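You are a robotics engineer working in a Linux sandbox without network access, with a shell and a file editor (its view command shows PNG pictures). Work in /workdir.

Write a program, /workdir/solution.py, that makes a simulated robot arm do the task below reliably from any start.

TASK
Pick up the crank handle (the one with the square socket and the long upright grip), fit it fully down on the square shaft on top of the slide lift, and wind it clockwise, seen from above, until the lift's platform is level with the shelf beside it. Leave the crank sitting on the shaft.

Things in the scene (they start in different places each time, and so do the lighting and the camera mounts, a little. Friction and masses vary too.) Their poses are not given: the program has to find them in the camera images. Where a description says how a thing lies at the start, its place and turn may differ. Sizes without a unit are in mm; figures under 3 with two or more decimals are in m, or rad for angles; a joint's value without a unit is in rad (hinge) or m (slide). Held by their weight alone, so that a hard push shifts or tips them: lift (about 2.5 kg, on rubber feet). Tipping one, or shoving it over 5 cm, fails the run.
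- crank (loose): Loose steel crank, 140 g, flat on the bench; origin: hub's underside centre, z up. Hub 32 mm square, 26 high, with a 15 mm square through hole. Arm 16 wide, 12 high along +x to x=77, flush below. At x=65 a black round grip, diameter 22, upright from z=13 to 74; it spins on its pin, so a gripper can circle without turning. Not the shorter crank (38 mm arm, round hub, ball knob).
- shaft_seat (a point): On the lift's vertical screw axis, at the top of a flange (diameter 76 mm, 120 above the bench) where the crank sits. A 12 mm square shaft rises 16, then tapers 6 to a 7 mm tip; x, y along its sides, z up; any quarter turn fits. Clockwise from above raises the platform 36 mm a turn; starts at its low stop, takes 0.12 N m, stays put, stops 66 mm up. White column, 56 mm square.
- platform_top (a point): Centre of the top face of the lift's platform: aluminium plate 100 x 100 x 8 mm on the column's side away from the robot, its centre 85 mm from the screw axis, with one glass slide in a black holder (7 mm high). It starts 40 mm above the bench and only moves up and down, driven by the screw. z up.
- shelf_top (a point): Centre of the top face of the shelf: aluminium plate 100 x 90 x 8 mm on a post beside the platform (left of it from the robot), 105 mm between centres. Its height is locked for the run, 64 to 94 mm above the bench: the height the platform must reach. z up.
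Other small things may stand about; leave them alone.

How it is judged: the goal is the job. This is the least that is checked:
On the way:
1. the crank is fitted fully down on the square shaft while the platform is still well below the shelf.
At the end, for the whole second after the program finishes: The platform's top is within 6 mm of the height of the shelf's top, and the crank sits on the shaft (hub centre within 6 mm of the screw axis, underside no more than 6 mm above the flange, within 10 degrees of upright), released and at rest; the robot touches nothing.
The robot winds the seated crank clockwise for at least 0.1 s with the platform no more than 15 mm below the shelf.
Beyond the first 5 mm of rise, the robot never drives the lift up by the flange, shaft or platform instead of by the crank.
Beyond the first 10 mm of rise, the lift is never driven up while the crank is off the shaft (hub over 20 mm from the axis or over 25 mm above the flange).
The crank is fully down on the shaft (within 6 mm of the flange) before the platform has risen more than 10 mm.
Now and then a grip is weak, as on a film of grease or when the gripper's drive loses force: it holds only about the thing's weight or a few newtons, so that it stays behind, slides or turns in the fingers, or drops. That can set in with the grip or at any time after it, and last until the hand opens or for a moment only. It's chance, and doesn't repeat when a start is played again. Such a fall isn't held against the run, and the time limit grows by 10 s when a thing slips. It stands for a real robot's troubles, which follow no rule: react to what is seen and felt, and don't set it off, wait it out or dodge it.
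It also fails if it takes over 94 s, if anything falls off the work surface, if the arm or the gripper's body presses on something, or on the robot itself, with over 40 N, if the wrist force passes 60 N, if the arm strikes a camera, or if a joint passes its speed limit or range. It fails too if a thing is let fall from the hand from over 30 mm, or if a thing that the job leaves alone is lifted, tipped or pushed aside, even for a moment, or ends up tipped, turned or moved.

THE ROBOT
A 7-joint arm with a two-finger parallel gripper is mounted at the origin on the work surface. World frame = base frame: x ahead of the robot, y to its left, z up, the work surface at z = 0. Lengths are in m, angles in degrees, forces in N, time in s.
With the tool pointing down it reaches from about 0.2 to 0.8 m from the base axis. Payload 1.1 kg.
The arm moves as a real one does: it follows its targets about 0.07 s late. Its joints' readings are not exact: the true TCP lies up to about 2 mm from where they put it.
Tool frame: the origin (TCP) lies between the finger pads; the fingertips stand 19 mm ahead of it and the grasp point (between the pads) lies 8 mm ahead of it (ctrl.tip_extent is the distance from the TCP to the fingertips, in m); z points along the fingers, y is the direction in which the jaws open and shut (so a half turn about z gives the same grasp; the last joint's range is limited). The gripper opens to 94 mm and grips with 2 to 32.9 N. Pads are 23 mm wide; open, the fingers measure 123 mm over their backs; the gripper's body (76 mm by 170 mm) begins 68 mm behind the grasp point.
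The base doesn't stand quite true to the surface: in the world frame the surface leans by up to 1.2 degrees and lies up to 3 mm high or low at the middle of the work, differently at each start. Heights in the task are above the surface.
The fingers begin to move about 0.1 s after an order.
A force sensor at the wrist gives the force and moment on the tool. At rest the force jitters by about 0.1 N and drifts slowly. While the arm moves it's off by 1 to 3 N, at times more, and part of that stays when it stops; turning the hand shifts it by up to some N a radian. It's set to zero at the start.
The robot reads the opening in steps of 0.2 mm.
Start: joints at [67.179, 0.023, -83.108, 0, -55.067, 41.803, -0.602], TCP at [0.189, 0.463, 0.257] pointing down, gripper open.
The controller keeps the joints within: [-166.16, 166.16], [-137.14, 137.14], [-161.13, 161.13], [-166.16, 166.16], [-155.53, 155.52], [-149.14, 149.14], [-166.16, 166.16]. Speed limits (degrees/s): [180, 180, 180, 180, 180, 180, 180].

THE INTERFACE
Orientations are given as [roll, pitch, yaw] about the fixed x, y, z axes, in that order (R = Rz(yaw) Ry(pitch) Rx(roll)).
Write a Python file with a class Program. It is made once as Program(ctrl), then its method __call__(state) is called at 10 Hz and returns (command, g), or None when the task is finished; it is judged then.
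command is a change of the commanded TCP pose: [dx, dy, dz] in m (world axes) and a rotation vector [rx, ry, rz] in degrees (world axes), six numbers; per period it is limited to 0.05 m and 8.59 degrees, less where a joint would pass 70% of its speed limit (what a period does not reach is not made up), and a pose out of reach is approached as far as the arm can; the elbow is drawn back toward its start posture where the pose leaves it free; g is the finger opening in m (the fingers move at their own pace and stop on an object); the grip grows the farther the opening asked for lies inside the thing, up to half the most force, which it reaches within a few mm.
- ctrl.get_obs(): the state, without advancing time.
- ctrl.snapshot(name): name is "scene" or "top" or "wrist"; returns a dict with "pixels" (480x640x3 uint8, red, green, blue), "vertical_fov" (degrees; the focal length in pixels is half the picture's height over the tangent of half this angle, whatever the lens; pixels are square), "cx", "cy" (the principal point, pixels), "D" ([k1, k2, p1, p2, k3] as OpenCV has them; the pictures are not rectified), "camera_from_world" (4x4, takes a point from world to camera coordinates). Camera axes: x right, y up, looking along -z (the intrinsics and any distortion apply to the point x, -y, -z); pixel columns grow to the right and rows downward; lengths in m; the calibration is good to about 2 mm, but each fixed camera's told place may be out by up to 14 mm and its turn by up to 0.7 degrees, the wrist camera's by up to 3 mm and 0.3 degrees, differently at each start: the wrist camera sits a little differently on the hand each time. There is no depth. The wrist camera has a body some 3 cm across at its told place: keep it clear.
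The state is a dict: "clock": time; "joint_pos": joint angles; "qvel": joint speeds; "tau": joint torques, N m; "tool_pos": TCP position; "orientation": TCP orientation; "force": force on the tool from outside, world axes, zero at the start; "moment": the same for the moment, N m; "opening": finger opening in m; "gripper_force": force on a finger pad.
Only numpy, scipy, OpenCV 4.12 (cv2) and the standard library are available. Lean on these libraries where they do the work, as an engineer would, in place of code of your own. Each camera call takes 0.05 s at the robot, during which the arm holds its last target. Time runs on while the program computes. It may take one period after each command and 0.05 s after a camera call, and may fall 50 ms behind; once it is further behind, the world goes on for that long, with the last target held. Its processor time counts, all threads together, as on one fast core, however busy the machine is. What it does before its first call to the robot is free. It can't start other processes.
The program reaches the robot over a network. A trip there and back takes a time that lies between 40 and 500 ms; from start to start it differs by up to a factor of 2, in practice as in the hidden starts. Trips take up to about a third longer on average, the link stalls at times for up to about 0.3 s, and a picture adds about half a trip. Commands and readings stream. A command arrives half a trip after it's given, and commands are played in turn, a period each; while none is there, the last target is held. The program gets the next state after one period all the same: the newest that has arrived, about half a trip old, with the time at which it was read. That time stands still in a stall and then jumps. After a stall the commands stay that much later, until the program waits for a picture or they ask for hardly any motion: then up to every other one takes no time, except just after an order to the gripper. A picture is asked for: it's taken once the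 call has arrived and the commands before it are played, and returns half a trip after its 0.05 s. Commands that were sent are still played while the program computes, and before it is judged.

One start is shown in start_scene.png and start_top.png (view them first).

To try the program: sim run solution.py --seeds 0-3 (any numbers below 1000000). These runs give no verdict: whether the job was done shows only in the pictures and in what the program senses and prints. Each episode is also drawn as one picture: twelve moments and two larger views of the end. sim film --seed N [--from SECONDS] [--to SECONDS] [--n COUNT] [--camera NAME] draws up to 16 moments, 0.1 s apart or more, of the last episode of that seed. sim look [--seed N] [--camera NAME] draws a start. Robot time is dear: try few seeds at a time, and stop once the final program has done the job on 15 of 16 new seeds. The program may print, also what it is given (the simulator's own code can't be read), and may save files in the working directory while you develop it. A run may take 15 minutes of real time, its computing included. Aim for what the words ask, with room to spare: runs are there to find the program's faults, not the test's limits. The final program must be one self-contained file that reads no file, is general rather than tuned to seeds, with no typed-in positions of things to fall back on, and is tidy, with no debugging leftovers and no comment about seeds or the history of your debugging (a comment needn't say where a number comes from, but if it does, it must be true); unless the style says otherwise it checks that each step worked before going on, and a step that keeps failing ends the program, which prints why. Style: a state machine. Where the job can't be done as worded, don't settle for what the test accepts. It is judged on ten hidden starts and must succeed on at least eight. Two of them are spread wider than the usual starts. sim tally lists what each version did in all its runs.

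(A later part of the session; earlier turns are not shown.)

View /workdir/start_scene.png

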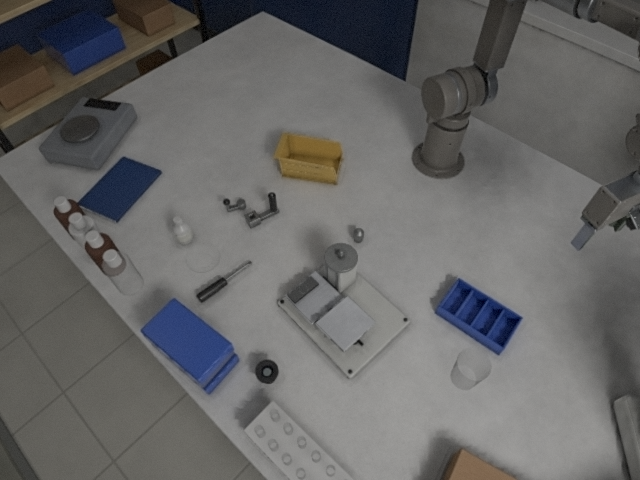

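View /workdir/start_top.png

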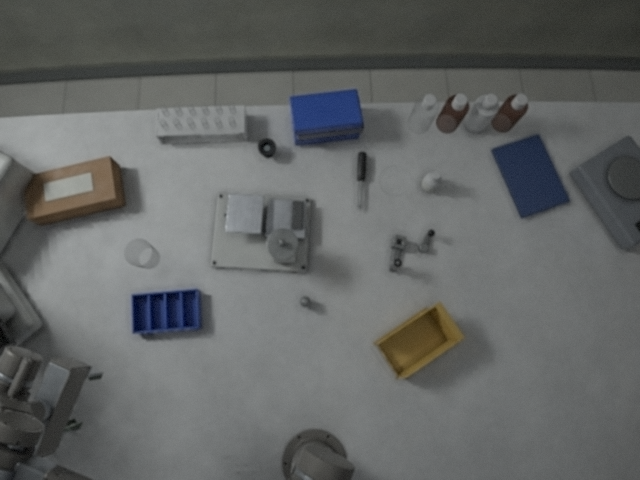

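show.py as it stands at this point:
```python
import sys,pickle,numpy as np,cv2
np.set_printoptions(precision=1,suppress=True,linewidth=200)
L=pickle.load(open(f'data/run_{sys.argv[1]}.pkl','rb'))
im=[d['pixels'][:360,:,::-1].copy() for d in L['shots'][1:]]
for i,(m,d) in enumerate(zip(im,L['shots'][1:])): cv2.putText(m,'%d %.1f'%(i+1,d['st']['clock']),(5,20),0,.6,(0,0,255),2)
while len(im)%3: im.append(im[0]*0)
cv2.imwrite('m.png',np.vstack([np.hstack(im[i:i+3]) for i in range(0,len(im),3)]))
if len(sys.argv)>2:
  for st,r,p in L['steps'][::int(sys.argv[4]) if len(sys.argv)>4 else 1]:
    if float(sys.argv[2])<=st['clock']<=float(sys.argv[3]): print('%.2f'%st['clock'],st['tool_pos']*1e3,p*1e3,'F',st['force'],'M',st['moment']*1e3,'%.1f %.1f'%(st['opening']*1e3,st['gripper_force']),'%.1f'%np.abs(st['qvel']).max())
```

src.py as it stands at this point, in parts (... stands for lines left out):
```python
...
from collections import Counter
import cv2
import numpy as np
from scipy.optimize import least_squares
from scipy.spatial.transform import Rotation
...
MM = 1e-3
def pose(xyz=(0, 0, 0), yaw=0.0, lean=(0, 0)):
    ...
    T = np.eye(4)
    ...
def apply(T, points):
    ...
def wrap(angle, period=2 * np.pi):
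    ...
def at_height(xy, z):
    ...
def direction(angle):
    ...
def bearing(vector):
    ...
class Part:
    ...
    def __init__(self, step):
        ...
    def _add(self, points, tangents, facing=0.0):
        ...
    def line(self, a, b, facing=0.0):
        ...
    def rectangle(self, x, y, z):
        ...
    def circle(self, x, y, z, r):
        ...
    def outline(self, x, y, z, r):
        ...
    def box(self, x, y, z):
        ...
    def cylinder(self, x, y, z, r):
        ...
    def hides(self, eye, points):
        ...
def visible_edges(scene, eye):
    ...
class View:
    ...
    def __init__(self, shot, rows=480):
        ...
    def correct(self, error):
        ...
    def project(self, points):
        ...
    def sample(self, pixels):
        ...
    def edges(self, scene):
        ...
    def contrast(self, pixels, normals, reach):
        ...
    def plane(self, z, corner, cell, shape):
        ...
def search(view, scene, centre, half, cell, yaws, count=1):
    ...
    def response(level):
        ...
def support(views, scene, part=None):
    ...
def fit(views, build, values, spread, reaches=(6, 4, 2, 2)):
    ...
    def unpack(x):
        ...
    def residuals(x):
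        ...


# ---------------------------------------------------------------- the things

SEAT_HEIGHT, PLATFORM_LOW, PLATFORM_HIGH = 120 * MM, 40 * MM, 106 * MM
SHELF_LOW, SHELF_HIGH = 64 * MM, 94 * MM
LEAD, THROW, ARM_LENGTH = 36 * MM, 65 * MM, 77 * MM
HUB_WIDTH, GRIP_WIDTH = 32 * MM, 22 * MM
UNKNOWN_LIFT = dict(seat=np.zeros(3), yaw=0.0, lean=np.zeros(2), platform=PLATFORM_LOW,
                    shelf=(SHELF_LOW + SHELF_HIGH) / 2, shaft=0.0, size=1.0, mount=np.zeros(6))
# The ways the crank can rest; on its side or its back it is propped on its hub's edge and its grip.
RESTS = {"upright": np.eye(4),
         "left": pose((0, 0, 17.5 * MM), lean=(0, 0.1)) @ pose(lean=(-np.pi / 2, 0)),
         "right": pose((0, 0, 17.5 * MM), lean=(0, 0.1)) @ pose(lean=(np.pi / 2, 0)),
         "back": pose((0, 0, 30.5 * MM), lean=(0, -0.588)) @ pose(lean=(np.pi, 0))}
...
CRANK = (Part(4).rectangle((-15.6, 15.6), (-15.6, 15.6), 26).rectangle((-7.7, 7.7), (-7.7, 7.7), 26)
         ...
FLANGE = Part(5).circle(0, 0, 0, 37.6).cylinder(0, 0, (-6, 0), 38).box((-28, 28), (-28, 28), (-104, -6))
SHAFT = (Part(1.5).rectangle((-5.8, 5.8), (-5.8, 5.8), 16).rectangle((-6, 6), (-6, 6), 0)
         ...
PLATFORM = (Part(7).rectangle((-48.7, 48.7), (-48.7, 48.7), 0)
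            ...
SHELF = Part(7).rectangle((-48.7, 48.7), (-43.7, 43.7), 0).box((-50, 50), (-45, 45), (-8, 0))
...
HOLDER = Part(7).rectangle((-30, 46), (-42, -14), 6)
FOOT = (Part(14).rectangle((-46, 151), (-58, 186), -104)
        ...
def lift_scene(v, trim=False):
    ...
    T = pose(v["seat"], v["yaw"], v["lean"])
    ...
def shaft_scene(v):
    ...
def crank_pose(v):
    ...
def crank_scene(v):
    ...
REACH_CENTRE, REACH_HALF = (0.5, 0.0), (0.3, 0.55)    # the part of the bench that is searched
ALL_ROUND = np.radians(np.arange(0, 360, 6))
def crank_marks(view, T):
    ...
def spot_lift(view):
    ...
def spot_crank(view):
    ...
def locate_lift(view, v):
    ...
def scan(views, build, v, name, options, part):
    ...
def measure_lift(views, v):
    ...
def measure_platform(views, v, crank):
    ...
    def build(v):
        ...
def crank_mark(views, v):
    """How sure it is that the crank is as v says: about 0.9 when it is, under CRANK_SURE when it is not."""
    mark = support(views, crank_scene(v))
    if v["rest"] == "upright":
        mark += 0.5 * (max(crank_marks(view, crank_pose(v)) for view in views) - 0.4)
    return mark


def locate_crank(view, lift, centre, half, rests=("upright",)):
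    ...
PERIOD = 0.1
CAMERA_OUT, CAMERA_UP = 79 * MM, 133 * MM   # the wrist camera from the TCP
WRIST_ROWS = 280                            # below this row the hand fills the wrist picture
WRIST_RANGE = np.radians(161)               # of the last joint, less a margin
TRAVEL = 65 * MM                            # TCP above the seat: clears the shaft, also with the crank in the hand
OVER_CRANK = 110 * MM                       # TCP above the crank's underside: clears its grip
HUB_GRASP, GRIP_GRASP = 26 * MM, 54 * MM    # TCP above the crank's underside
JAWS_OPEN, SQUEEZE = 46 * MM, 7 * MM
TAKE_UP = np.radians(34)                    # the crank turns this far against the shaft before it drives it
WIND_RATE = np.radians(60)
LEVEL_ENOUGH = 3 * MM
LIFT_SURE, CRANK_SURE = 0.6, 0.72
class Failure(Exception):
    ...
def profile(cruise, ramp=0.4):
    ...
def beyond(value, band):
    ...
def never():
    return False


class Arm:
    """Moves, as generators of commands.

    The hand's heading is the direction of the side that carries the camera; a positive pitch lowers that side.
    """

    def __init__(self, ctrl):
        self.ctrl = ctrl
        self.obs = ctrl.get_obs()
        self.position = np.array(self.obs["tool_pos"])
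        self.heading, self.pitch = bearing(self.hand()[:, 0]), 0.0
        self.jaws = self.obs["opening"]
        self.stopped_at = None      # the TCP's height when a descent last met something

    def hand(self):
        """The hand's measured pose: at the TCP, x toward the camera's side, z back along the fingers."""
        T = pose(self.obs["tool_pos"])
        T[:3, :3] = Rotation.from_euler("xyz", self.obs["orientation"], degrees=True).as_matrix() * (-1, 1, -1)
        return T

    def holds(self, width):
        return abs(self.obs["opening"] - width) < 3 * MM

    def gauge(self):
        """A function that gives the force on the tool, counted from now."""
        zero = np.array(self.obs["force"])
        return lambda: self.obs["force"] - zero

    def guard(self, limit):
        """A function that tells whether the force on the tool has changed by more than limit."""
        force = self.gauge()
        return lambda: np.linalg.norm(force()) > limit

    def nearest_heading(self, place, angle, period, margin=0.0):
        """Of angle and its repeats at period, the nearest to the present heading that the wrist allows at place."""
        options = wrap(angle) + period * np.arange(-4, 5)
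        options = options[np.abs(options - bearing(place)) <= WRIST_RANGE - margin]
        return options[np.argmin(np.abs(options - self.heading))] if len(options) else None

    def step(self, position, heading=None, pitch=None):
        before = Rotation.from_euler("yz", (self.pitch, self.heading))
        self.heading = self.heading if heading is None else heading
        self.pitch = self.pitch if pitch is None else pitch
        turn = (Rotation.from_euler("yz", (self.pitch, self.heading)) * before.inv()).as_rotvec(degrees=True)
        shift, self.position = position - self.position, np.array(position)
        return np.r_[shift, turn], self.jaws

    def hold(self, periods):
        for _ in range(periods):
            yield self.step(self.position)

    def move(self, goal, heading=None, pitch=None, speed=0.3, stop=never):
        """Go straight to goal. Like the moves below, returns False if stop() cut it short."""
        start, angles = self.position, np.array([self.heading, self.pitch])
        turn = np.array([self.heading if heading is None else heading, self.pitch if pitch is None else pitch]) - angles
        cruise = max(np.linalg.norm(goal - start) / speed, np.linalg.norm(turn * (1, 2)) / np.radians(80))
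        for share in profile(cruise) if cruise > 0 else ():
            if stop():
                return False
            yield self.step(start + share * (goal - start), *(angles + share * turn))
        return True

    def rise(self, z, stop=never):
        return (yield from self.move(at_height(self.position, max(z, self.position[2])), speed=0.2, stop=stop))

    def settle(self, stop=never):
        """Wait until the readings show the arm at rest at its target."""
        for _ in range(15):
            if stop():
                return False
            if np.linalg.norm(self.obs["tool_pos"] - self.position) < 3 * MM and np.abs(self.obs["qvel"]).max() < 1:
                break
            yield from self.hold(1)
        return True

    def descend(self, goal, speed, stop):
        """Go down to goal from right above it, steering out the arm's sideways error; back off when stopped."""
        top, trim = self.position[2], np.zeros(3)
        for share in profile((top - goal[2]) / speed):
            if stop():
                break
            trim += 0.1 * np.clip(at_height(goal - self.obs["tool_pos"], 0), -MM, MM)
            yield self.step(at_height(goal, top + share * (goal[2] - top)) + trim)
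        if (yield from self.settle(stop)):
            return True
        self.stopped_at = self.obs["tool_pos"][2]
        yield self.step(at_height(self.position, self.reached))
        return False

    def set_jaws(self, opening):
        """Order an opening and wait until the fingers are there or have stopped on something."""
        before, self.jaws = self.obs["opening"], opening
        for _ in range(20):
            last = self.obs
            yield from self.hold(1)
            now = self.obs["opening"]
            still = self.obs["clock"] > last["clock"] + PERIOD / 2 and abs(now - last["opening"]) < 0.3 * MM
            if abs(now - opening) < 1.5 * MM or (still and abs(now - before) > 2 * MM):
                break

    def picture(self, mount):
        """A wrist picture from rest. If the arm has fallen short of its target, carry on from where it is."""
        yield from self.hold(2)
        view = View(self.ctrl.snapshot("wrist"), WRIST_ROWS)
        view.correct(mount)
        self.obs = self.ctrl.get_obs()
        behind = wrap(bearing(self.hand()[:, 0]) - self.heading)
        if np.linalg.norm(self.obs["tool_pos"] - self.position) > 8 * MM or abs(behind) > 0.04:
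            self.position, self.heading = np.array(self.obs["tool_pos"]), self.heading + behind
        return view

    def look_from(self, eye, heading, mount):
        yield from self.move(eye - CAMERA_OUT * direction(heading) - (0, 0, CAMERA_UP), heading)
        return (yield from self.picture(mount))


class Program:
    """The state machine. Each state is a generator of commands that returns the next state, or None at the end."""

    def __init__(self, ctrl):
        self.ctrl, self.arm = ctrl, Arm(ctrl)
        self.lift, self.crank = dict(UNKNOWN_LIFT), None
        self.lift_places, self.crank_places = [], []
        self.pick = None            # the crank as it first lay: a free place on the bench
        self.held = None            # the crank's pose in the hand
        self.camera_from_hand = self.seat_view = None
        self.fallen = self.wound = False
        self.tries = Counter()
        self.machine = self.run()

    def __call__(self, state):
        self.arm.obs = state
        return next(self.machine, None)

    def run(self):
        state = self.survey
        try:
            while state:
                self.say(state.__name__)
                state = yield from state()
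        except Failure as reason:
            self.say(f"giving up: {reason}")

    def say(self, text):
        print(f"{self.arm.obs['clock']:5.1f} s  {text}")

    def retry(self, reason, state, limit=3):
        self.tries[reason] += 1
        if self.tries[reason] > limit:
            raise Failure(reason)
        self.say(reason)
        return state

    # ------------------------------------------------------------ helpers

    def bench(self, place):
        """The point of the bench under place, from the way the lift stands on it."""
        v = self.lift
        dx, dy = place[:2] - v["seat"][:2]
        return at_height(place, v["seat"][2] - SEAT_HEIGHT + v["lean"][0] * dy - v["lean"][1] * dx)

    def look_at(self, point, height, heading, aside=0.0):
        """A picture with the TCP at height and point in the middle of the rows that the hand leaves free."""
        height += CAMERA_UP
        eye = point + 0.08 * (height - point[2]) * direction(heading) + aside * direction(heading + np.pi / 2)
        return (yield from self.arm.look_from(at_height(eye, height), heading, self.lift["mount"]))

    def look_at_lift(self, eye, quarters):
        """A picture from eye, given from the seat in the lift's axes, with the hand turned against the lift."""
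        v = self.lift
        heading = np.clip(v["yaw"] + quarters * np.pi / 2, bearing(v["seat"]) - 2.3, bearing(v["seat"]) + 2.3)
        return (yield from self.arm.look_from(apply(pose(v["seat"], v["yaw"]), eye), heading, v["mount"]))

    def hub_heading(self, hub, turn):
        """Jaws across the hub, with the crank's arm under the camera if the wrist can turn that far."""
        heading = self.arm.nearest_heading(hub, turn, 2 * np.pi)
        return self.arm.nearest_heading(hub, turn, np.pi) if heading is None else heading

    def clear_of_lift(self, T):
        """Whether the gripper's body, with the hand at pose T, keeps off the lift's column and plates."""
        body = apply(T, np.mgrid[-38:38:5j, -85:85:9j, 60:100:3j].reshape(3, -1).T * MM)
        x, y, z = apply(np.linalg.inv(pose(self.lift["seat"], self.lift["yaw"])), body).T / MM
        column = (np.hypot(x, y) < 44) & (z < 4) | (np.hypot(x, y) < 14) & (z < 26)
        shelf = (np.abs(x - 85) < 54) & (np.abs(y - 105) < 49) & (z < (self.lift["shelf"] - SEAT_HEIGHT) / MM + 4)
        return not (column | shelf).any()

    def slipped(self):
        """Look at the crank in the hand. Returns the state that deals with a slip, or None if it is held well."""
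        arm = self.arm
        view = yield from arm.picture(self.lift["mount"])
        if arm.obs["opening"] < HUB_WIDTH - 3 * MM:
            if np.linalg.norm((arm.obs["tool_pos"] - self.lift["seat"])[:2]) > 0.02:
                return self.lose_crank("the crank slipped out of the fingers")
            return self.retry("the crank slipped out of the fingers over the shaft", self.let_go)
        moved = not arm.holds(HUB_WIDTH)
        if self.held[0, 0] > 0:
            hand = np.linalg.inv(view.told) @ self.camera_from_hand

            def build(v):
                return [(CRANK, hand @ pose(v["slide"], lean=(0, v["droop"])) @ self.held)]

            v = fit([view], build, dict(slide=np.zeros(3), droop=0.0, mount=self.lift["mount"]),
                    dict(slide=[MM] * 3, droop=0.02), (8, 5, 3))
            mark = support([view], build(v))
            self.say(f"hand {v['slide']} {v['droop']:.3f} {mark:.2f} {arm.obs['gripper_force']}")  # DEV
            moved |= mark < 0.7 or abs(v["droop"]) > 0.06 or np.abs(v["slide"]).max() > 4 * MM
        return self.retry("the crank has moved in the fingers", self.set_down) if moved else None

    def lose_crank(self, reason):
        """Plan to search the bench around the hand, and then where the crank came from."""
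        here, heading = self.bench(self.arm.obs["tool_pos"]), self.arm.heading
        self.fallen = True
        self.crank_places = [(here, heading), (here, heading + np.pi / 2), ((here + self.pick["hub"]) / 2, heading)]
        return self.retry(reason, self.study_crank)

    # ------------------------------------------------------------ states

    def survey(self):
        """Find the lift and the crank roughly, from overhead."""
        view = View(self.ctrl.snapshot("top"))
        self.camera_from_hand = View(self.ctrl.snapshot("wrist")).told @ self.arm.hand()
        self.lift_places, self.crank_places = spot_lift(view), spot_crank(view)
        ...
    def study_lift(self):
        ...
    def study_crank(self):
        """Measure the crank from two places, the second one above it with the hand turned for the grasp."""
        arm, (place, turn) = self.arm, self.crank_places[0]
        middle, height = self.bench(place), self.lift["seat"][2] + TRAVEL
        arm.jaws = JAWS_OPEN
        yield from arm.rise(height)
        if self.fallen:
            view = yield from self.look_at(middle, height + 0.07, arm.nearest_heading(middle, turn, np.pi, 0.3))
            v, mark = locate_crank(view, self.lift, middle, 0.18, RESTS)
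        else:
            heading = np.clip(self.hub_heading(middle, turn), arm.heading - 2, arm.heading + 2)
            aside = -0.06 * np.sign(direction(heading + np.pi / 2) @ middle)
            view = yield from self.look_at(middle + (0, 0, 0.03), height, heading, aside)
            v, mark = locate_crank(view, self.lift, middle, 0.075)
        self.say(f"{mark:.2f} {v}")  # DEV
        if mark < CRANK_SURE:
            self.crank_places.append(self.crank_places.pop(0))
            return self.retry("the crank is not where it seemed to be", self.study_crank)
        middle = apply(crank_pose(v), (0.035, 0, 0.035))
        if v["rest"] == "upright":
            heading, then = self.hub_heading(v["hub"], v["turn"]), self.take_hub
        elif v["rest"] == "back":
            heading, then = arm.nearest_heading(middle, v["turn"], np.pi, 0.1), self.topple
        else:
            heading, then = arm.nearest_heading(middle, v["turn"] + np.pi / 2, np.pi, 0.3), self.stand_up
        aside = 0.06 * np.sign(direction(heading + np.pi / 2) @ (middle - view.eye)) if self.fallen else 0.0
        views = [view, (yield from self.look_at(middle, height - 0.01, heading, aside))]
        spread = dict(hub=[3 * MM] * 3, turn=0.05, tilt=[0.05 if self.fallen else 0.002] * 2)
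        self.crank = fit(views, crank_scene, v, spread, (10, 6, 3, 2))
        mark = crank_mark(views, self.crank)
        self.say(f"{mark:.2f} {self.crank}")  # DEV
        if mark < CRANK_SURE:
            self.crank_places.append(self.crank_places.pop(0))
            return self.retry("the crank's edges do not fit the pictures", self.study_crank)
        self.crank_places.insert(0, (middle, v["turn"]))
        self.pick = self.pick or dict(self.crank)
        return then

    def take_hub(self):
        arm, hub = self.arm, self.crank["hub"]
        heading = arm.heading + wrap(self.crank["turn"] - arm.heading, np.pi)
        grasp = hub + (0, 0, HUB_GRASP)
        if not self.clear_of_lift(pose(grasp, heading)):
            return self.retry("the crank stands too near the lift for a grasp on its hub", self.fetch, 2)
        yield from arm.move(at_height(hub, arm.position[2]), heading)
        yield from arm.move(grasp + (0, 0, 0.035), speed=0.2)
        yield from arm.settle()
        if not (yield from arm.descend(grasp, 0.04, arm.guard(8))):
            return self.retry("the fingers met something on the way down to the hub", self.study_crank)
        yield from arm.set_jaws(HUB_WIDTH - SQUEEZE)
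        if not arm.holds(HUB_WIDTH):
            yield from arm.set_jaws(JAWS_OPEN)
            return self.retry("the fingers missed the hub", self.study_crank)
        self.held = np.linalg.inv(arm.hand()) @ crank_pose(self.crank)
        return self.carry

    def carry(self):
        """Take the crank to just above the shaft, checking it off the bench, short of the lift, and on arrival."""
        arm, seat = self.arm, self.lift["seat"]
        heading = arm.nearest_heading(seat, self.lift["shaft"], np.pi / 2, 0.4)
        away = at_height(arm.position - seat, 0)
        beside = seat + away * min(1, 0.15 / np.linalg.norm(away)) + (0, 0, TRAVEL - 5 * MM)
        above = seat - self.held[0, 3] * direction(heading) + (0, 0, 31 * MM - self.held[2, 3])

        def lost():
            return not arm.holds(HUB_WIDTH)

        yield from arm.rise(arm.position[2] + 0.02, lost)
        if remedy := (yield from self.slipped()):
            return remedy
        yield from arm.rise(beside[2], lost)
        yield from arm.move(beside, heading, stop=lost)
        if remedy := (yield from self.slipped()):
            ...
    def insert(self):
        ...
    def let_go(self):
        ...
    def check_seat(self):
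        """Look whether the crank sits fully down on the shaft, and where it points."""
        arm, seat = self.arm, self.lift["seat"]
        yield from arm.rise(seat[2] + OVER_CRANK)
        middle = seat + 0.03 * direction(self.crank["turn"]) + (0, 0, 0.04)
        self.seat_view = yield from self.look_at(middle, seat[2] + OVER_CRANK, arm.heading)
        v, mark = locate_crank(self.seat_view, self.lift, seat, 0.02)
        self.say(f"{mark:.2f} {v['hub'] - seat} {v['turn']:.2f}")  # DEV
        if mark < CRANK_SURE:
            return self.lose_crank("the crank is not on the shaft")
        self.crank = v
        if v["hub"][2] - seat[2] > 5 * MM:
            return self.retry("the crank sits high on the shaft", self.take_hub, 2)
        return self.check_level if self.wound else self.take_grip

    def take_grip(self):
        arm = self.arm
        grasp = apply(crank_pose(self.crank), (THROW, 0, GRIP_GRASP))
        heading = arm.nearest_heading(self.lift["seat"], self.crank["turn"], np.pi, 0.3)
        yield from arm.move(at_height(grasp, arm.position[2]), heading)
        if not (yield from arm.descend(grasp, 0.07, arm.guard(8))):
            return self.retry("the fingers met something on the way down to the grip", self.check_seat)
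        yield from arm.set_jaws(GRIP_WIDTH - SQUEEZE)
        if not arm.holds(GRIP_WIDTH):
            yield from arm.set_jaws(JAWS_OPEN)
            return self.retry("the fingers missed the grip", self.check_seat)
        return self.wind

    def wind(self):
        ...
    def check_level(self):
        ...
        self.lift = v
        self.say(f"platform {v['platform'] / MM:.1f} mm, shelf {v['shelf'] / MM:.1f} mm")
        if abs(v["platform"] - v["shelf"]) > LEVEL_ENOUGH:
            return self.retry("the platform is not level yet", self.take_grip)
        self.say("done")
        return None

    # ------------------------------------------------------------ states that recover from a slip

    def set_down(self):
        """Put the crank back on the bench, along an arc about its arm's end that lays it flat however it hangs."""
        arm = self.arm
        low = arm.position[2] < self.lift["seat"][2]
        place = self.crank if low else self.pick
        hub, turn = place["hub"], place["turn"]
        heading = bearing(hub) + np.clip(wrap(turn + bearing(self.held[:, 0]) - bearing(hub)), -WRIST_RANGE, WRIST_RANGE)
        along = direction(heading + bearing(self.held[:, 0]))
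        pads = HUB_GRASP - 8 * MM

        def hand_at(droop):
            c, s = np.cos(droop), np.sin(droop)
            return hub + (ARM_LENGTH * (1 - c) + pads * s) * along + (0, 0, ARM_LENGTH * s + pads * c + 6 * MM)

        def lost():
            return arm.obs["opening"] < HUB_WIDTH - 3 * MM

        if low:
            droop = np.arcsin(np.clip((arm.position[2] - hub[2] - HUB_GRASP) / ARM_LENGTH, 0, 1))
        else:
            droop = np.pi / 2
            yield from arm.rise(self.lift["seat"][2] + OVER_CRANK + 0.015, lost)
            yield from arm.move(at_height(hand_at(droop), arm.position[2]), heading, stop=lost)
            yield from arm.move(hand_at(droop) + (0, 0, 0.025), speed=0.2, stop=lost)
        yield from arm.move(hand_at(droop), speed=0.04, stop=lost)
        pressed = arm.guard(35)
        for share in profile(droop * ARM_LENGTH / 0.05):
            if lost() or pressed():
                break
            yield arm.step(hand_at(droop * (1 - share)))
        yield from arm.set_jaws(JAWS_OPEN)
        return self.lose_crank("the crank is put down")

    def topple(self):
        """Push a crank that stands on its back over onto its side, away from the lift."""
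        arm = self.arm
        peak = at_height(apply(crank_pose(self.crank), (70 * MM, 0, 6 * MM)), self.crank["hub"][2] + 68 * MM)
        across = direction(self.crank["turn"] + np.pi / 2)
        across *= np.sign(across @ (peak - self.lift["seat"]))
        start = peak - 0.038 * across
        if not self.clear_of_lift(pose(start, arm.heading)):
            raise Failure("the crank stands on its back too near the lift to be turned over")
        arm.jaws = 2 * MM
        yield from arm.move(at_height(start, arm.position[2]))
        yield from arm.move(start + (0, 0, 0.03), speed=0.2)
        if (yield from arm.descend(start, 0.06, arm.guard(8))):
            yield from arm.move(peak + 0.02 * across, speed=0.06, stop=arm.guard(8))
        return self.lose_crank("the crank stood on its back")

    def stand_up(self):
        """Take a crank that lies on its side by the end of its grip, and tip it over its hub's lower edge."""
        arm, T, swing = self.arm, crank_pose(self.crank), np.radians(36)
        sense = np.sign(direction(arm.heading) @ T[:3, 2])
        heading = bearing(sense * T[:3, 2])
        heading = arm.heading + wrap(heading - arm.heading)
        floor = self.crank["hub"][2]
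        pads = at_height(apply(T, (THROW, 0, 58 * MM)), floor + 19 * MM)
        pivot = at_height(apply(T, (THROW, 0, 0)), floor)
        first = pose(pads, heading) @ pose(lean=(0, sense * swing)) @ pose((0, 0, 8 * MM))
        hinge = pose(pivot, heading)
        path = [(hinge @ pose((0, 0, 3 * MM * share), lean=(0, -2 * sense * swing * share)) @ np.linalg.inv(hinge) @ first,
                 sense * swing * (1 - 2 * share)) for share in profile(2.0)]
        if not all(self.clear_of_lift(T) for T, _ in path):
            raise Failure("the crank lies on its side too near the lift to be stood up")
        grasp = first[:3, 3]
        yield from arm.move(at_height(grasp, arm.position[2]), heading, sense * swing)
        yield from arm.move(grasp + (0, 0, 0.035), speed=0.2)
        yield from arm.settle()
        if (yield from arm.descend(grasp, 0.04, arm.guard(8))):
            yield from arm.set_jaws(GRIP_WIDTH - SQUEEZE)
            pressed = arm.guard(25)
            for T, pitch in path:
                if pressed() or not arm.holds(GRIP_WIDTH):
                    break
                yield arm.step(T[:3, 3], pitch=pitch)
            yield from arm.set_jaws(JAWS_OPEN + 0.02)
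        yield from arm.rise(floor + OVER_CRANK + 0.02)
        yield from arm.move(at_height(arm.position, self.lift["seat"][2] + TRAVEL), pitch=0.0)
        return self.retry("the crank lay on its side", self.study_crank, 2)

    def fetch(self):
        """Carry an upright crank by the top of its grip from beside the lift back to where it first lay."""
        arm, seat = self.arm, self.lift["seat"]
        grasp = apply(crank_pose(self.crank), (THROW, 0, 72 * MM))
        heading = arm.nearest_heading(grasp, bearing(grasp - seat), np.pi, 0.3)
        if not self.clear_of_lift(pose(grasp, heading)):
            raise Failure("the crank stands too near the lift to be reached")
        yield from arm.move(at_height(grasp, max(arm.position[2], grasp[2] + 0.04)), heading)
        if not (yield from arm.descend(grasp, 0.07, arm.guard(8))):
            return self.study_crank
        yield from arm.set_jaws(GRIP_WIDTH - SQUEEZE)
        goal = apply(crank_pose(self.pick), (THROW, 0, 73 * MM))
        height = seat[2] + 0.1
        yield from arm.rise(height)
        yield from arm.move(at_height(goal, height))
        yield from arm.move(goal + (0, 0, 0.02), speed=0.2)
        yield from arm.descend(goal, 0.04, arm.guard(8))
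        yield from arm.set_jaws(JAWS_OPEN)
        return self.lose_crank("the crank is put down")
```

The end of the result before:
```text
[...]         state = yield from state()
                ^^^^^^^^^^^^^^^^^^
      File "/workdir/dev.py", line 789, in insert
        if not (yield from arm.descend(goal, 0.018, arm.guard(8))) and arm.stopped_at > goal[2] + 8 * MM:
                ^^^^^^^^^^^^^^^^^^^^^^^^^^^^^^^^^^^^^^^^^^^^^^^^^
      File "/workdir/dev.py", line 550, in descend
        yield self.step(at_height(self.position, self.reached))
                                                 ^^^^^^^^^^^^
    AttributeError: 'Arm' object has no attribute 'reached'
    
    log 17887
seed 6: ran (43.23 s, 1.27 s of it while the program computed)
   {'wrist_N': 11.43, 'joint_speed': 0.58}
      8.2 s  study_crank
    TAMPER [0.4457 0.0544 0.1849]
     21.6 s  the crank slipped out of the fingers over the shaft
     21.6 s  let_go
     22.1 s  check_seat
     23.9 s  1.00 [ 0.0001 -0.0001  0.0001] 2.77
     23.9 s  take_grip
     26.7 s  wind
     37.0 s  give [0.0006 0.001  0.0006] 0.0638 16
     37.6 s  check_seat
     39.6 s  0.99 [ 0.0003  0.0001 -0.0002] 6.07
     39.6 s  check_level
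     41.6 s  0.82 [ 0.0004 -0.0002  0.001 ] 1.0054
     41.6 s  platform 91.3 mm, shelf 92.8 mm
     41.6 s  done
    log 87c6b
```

```bash
cd /workdir; python3 show.py 17887 15 18.5;  python3 - <<'E'
s=open('src.py').read()
def rep(a,b,n=1):
    global s
    assert s.count(a)>=1,a
    s=s.replace(a,b)
rep("self.reached","self.stopped_at")
a=s.index("    def topple(self)");b=s.index("    def fetch(self)")
s=s[:a]+'''    def stand_up(self):
        """Swing a fallen crank past its balance and let it settle upright.

        On its side it is held by the end of its grip and tipped about its hub's lower edge;
        on its back it is held by the end of its arm and turned about its hub.
        """
        arm, T, floor = self.arm, crank_pose(self.crank), self.crank["hub"][2]
        if self.crank["rest"] == "back":
            toward, swing, width = T[:3, 0], np.radians(48), ARM_WIDTH
            pads, pivot = apply(T, (66 * MM, 0, -2 * MM)), apply(T, (0, 0, 13 * MM))
        else:
            toward, swing, width = T[:3, 2], np.radians(36), GRIP_WIDTH
            pads = at_height(apply(T, (THROW, 0, 58 * MM)), floor + 19 * MM)
            pivot = at_height(apply(T, (THROW, 0, 0)), floor)
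        heading = arm.heading + wrap(bearing(toward) - arm.heading, np.pi)
        swing *= np.sign(direction(heading) @ toward)
        hinge = pose(pivot, heading)
        hand = np.linalg.inv(hinge) @ pose(pads, heading) @ pose(lean=(0, swing)) @ pose((0, 0, 8 * MM))
        shares = np.r_[0, profile(2 * abs(swing) / np.radians(32))]
        path = [hinge @ pose((0, 0, 3 * MM * share), lean=(0, -2 * swing * share)) @ hand for share in shares]
        if not all(map(self.clear_of_lift, path)):
            raise Failure("the fallen crank lies too near the lift to be stood up")
        grasp = path[0][:3, 3]
        yield from arm.move(at_height(grasp, arm.position[2]), heading, swing)
        yield from arm.move(grasp + (0, 0, 0.035), speed=0.2)
        yield from arm.settle()
        if (yield from arm.descend(grasp, 0.04, arm.guard(8))):
            yield from arm.set_jaws(width - SQUEEZE)
            pressed = arm.guard(25)
            for share, T in zip(shares, path):
                if pressed() or arm.obs["opening"] < width - 3 * MM:
                    break
                yield arm.step(T[:3, 3], pitch=swing * (1 - 2 * share))
            yield from arm.set_jaws(JAWS_OPEN + 0.02)
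        yield from arm.rise(floor + OVER_CRANK + 0.02)
        yield from arm.move(at_height(arm.position, self.lift["seat"][2] + TRAVEL), pitch=0.0)
        return self.lose_crank("the crank had fallen over", pivot)

'''+s[b:]
rep('''        if v["rest"] == "upright":
            heading, then = self.hub_heading(v["hub"], v["turn"]), self.take_hub
        elif v["rest"] == "back":
            heading, then = arm.nearest_heading(middle, v["turn"], np.pi, 0.1), self.topple
        else:
            heading, then = arm.nearest_heading(middle, v["turn"] + np.pi / 2, np.pi, 0.3), self.stand_up
''','''        if v["rest"] == "upright":
            heading = self.hub_heading(v["hub"], v["turn"])
        else:
            heading = arm.nearest_heading(middle, v["turn"] + (v["rest"] != "back") * np.pi / 2, np.pi, 0.5)
''')
rep("        return then",'        return self.take_hub if v["rest"] == "upright" else self.stand_up')
rep("HUB_WIDTH, GRIP_WIDTH = 32 * MM, 22 * MM","HUB_WIDTH, GRIP_WIDTH, ARM_WIDTH = 32 * MM, 22 * MM, 16 * MM")
a=s.index("    def lose_crank(");b=s.index("    # ------------------------------------------------------------ states\n")
s=s[:a]+'''    def lose_crank(self, reason, place):
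        """Plan to search the bench around place, then across it, then toward where the crank came from."""
        heading = self.arm.heading
        self.fallen = True
        self.crank_places = [(place, heading), (place, heading + np.pi / 2), ((place + self.pick["hub"]) / 2, heading)]
        return self.retry(reason, self.study_crank)

    def dropped(self):
        """Whether the fingers have closed past the hub; until they do, notes where the crank is."""
        if self.arm.obs["opening"] < HUB_WIDTH - 3 * MM:
            return True
        self.last_held = apply(self.arm.hand() @ self.held, (THROW / 2, 0, 0))
        return False

'''+s[b:]
rep('''        if arm.obs["opening"] < HUB_WIDTH - 3 * MM:
            if np.linalg.norm((arm.obs["tool_pos"] - self.lift["seat"])[:2]) > 0.02:
                return self.lose_crank("the crank slipped out of the fingers")
''','''        if self.dropped():
            if np.linalg.norm((self.last_held - self.lift["seat"])[:2]) > 0.06:
                return self.lose_crank("the crank slipped out of the fingers", self.last_held)
''')
rep('''
        def lost():
            return not arm.holds(HUB_WIDTH)

''','')
rep('''        def lost():
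            return arm.obs["opening"] < HUB_WIDTH - 3 * MM

''','')
s=s.replace(", lost)",", self.dropped)").replace("stop=lost","stop=self.dropped").replace("if lost() or","if self.dropped() or")
rep('self.lose_crank("the crank is not on the shaft")','self.lose_crank("the crank is not on the shaft", seat)')
rep('''        yield from arm.set_jaws(JAWS_OPEN)
        return self.lose_crank("the crank is put down")

    def stand''','''        yield from arm.set_jaws(JAWS_OPEN)
        return self.lose_crank("the crank had to be put down", self.last_held)

    def stand''')
rep('self.lose_crank("the crank is put down")','self.lose_crank("the crank had to be moved", goal)')
rep('''        self.held = np.linalg.inv(arm.hand()) @ crank_pose(self.crank)
''','''        self.held, self.last_held = np.linalg.inv(arm.hand()) @ crank_pose(self.crank), hub
''')
rep("        self.camera_from_hand = self.seat_view","        self.last_held = None       # where the crank was when it was last felt in the hand\n        self.camera_from_hand = self.seat_view")
open('src.py','w').write(s)
E
```

View /workdir/m.png

```text
15.08 [ 587.6 -203.4   23.3] [ 587.6 -203.4   22.6] F [ 0.3 -0.8  0.2] M [-44.6   0.4  36.3] 45.9 0.0 0.2
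15.18 [ 587.6 -203.4   23.3] [ 587.6 -203.4   22.6] F [ 0.3 -1.1  0.5] M [-55.8  -8.5  42.3] 45.9 0.0 0.1
15.26 [ 587.7 -203.4   23.3] [ 587.6 -203.4   22.6] F [ 0.  -1.1  0.4] M [-58.9  -4.6  44.3] 45.9 0.0 0.2
15.26 [ 587.7 -203.4   23.3] [ 587.6 -203.4   22.6] F [ 0.  -1.1  0.4] M [-58.9  -4.6  44.3] 45.9 0.0 0.2
15.47 [ 587.7 -203.4   23.3] [ 587.6 -203.4   22.6] F [ 0.1 -1.   0.5] M [-48.4  26.6  36.2] 31.9 16.4 0.1
15.57 [ 587.7 -203.4   23.3] [ 587.6 -203.4   29.2] F [ 0.3 -0.9  0.6] M [-45.9  21.6  37.6] 31.9 16.4 0.1
15.68 [ 587.7 -203.4   23.3] [ 587.6 -203.4   35.9] F [ 0.2 -1.   0.4] M [-46.1  11.2  36.1] 31.9 16.4 0.1
15.78 [ 587.7 -203.4   23.3] [ 587.6 -203.4   42.6] F [ 0.3 -1.1  0.4] M [-42.9  17.7  34.9] 31.9 16.4 0.1
15.88 [ 587.8 -203.4   23.3] [ 587.6 -203.4   42.6] F [-0.  -0.9  0.8] M [-31.4  91.5  30.2] 31.9 16.5 0.3
15.97 [ 587.8 -203.4   23.3] [ 587.6 -203.4   42.6] F [ 0.3 -1.1  0.9] M [-56.3  -3.7  33.8] 31.9 16.4 0.6
16.07 [ 584.4 -202.2   24. ] [ 587.4 -204.5   42.1] F [ 0.4 -1.3 -1.3] M [-38.4 -27.   50.1] 31.9 16.5 5.6
16.55 [ 586.9 -203.1   42.1] [ 587.1 -206.7   41.3] F [ 0.9 -1.4 -1.4] M [-44.4 -70.9  59.4] 31.9 16.4 0.1
16.65 [ 586.8 -203.1   42.1] [ 586.8 -209.    40.4] F [ 0.9 -1.2 -1.3] M [-29.7 -65.1  62.6] 31.9 16.4 0.1
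16.73 [ 587.  -203.1   42.3] [ 586.7 -210.1   39.9] F [ 0.9 -1.2 -1.3] M [-34.8 -51.5  68.1] 31.9 16.4 0.9
16.83 [ 587.7 -203.4   43. ] [ 586.7 -209.8   39.2] F [ 0.4 -1.6 -1. ] M [-63.9 -18.6  54. ] 31.9 16.5 1.8
16.95 [ 587.9 -204.6   43.6] [ 586.8 -209.    37.7] F [ 0.5 -1.2 -0.9] M [-23.4 -29.2  52.1] 31.9 16.4 2.2
17.04 [ 587.5 -207.    43.9] [ 587.  -207.9   35.5] F [ 0.6 -1.2 -0.9] M [-43.4 -33.4  53.9] 31.9 16.4 2.2
17.16 [ 587.  -208.9   44.1] [ 587.2 -206.6   32.4] F [ 0.7 -1.4 -1. ] M [-57.3 -20.4  45.3] 31.9 16.4 0.6
17.25 [ 587.  -209.    43.7] [ 587.5 -205.2   28.5] F [ 0.8 -1.  -0.7] M [-10.1 -36.2  33.2] 31.9 16.5 1.4
17.34 [ 587.8 -209.3   41.9] [ 587.6 -204.2   25.4] F [ 0.5 -1.1 -0.5] M [ -6.6 -44.8  39.5] 31.9 16.4 2.4
17.45 [ 588.8 -209.7   39.2] [ 587.7 -203.5   23. ] F [ 0.3 -0.9 -1.3] M [-32.5 -42.1  52.4] 31.9 16.5 2.4
17.56 [ 589.7 -210.    35.9] [ 587.8 -203.1   21.4] F [ 0.4 -1.6 -0.5] M [-45.6 -67.4  60.1] 31.9 16.4 2.7
17.64 [ 588.5 -209.5   31.6] [ 587.8 -202.9   20.6] F [-0.3 -1.5 -1.4] M [-56.9 -22.9  52.3] 31.9 16.5 3.3
17.74 [ 587.7 -207.5   27.2] [ 587.8 -202.9   20.6] F [ 0.6 -1.8  1.1] M [-421.5   96.6   39.9] 31.9 16.5 1.9
17.85 [ 588.5 -206.    25.2] [ 587.8 -202.9   20.6] F [-0.  -2.4  1.5] M [-417.3   35.1   49.1] 31.9 16.5 1.6
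17.95 [ 589.  -205.    24.3] [ 587.8 -202.9   20.6] F [-0.6 -3.2 10.2] M [-547.2  426.3   48.2] 31.9 16.5 0.5
18.05 [ 589.2 -204.8   24.3] [ 587.8 -202.9   20.6] F [-0.7 -2.5  9.8] M [-472.9  465.    38.8] 31.9 16.5 0.2
18.14 [ 588.9 -204.2   23. ] [ 587.8 -202.9   20.6] F [ 0.7 -1.2  0.5] M [-54.2 -33.8  52.7] 38.8 0.0 1.4
18.25 [ 587.8 -203.4   21.2] [ 587.8 -202.9   24.2] F [ 0.3 -1.1 -0.2] M [-58.1 -19.1  47. ] 45.3 0.0 0.4
18.34 [ 587.8 -203.2   21. ] [ 587.8 -202.9   31.6] F [ 0.5 -1.1  0.3] M [-60.9 -25.9  55.1] 45.9 0.0 0.3
18.45 [ 587.8 -203.1   21. ] [ 587.8 -202.9   42.7] F [ 0.5 -1.1  0.2] M [-53.5 -23.9  57.2] 45.9 0.0 0.2
```

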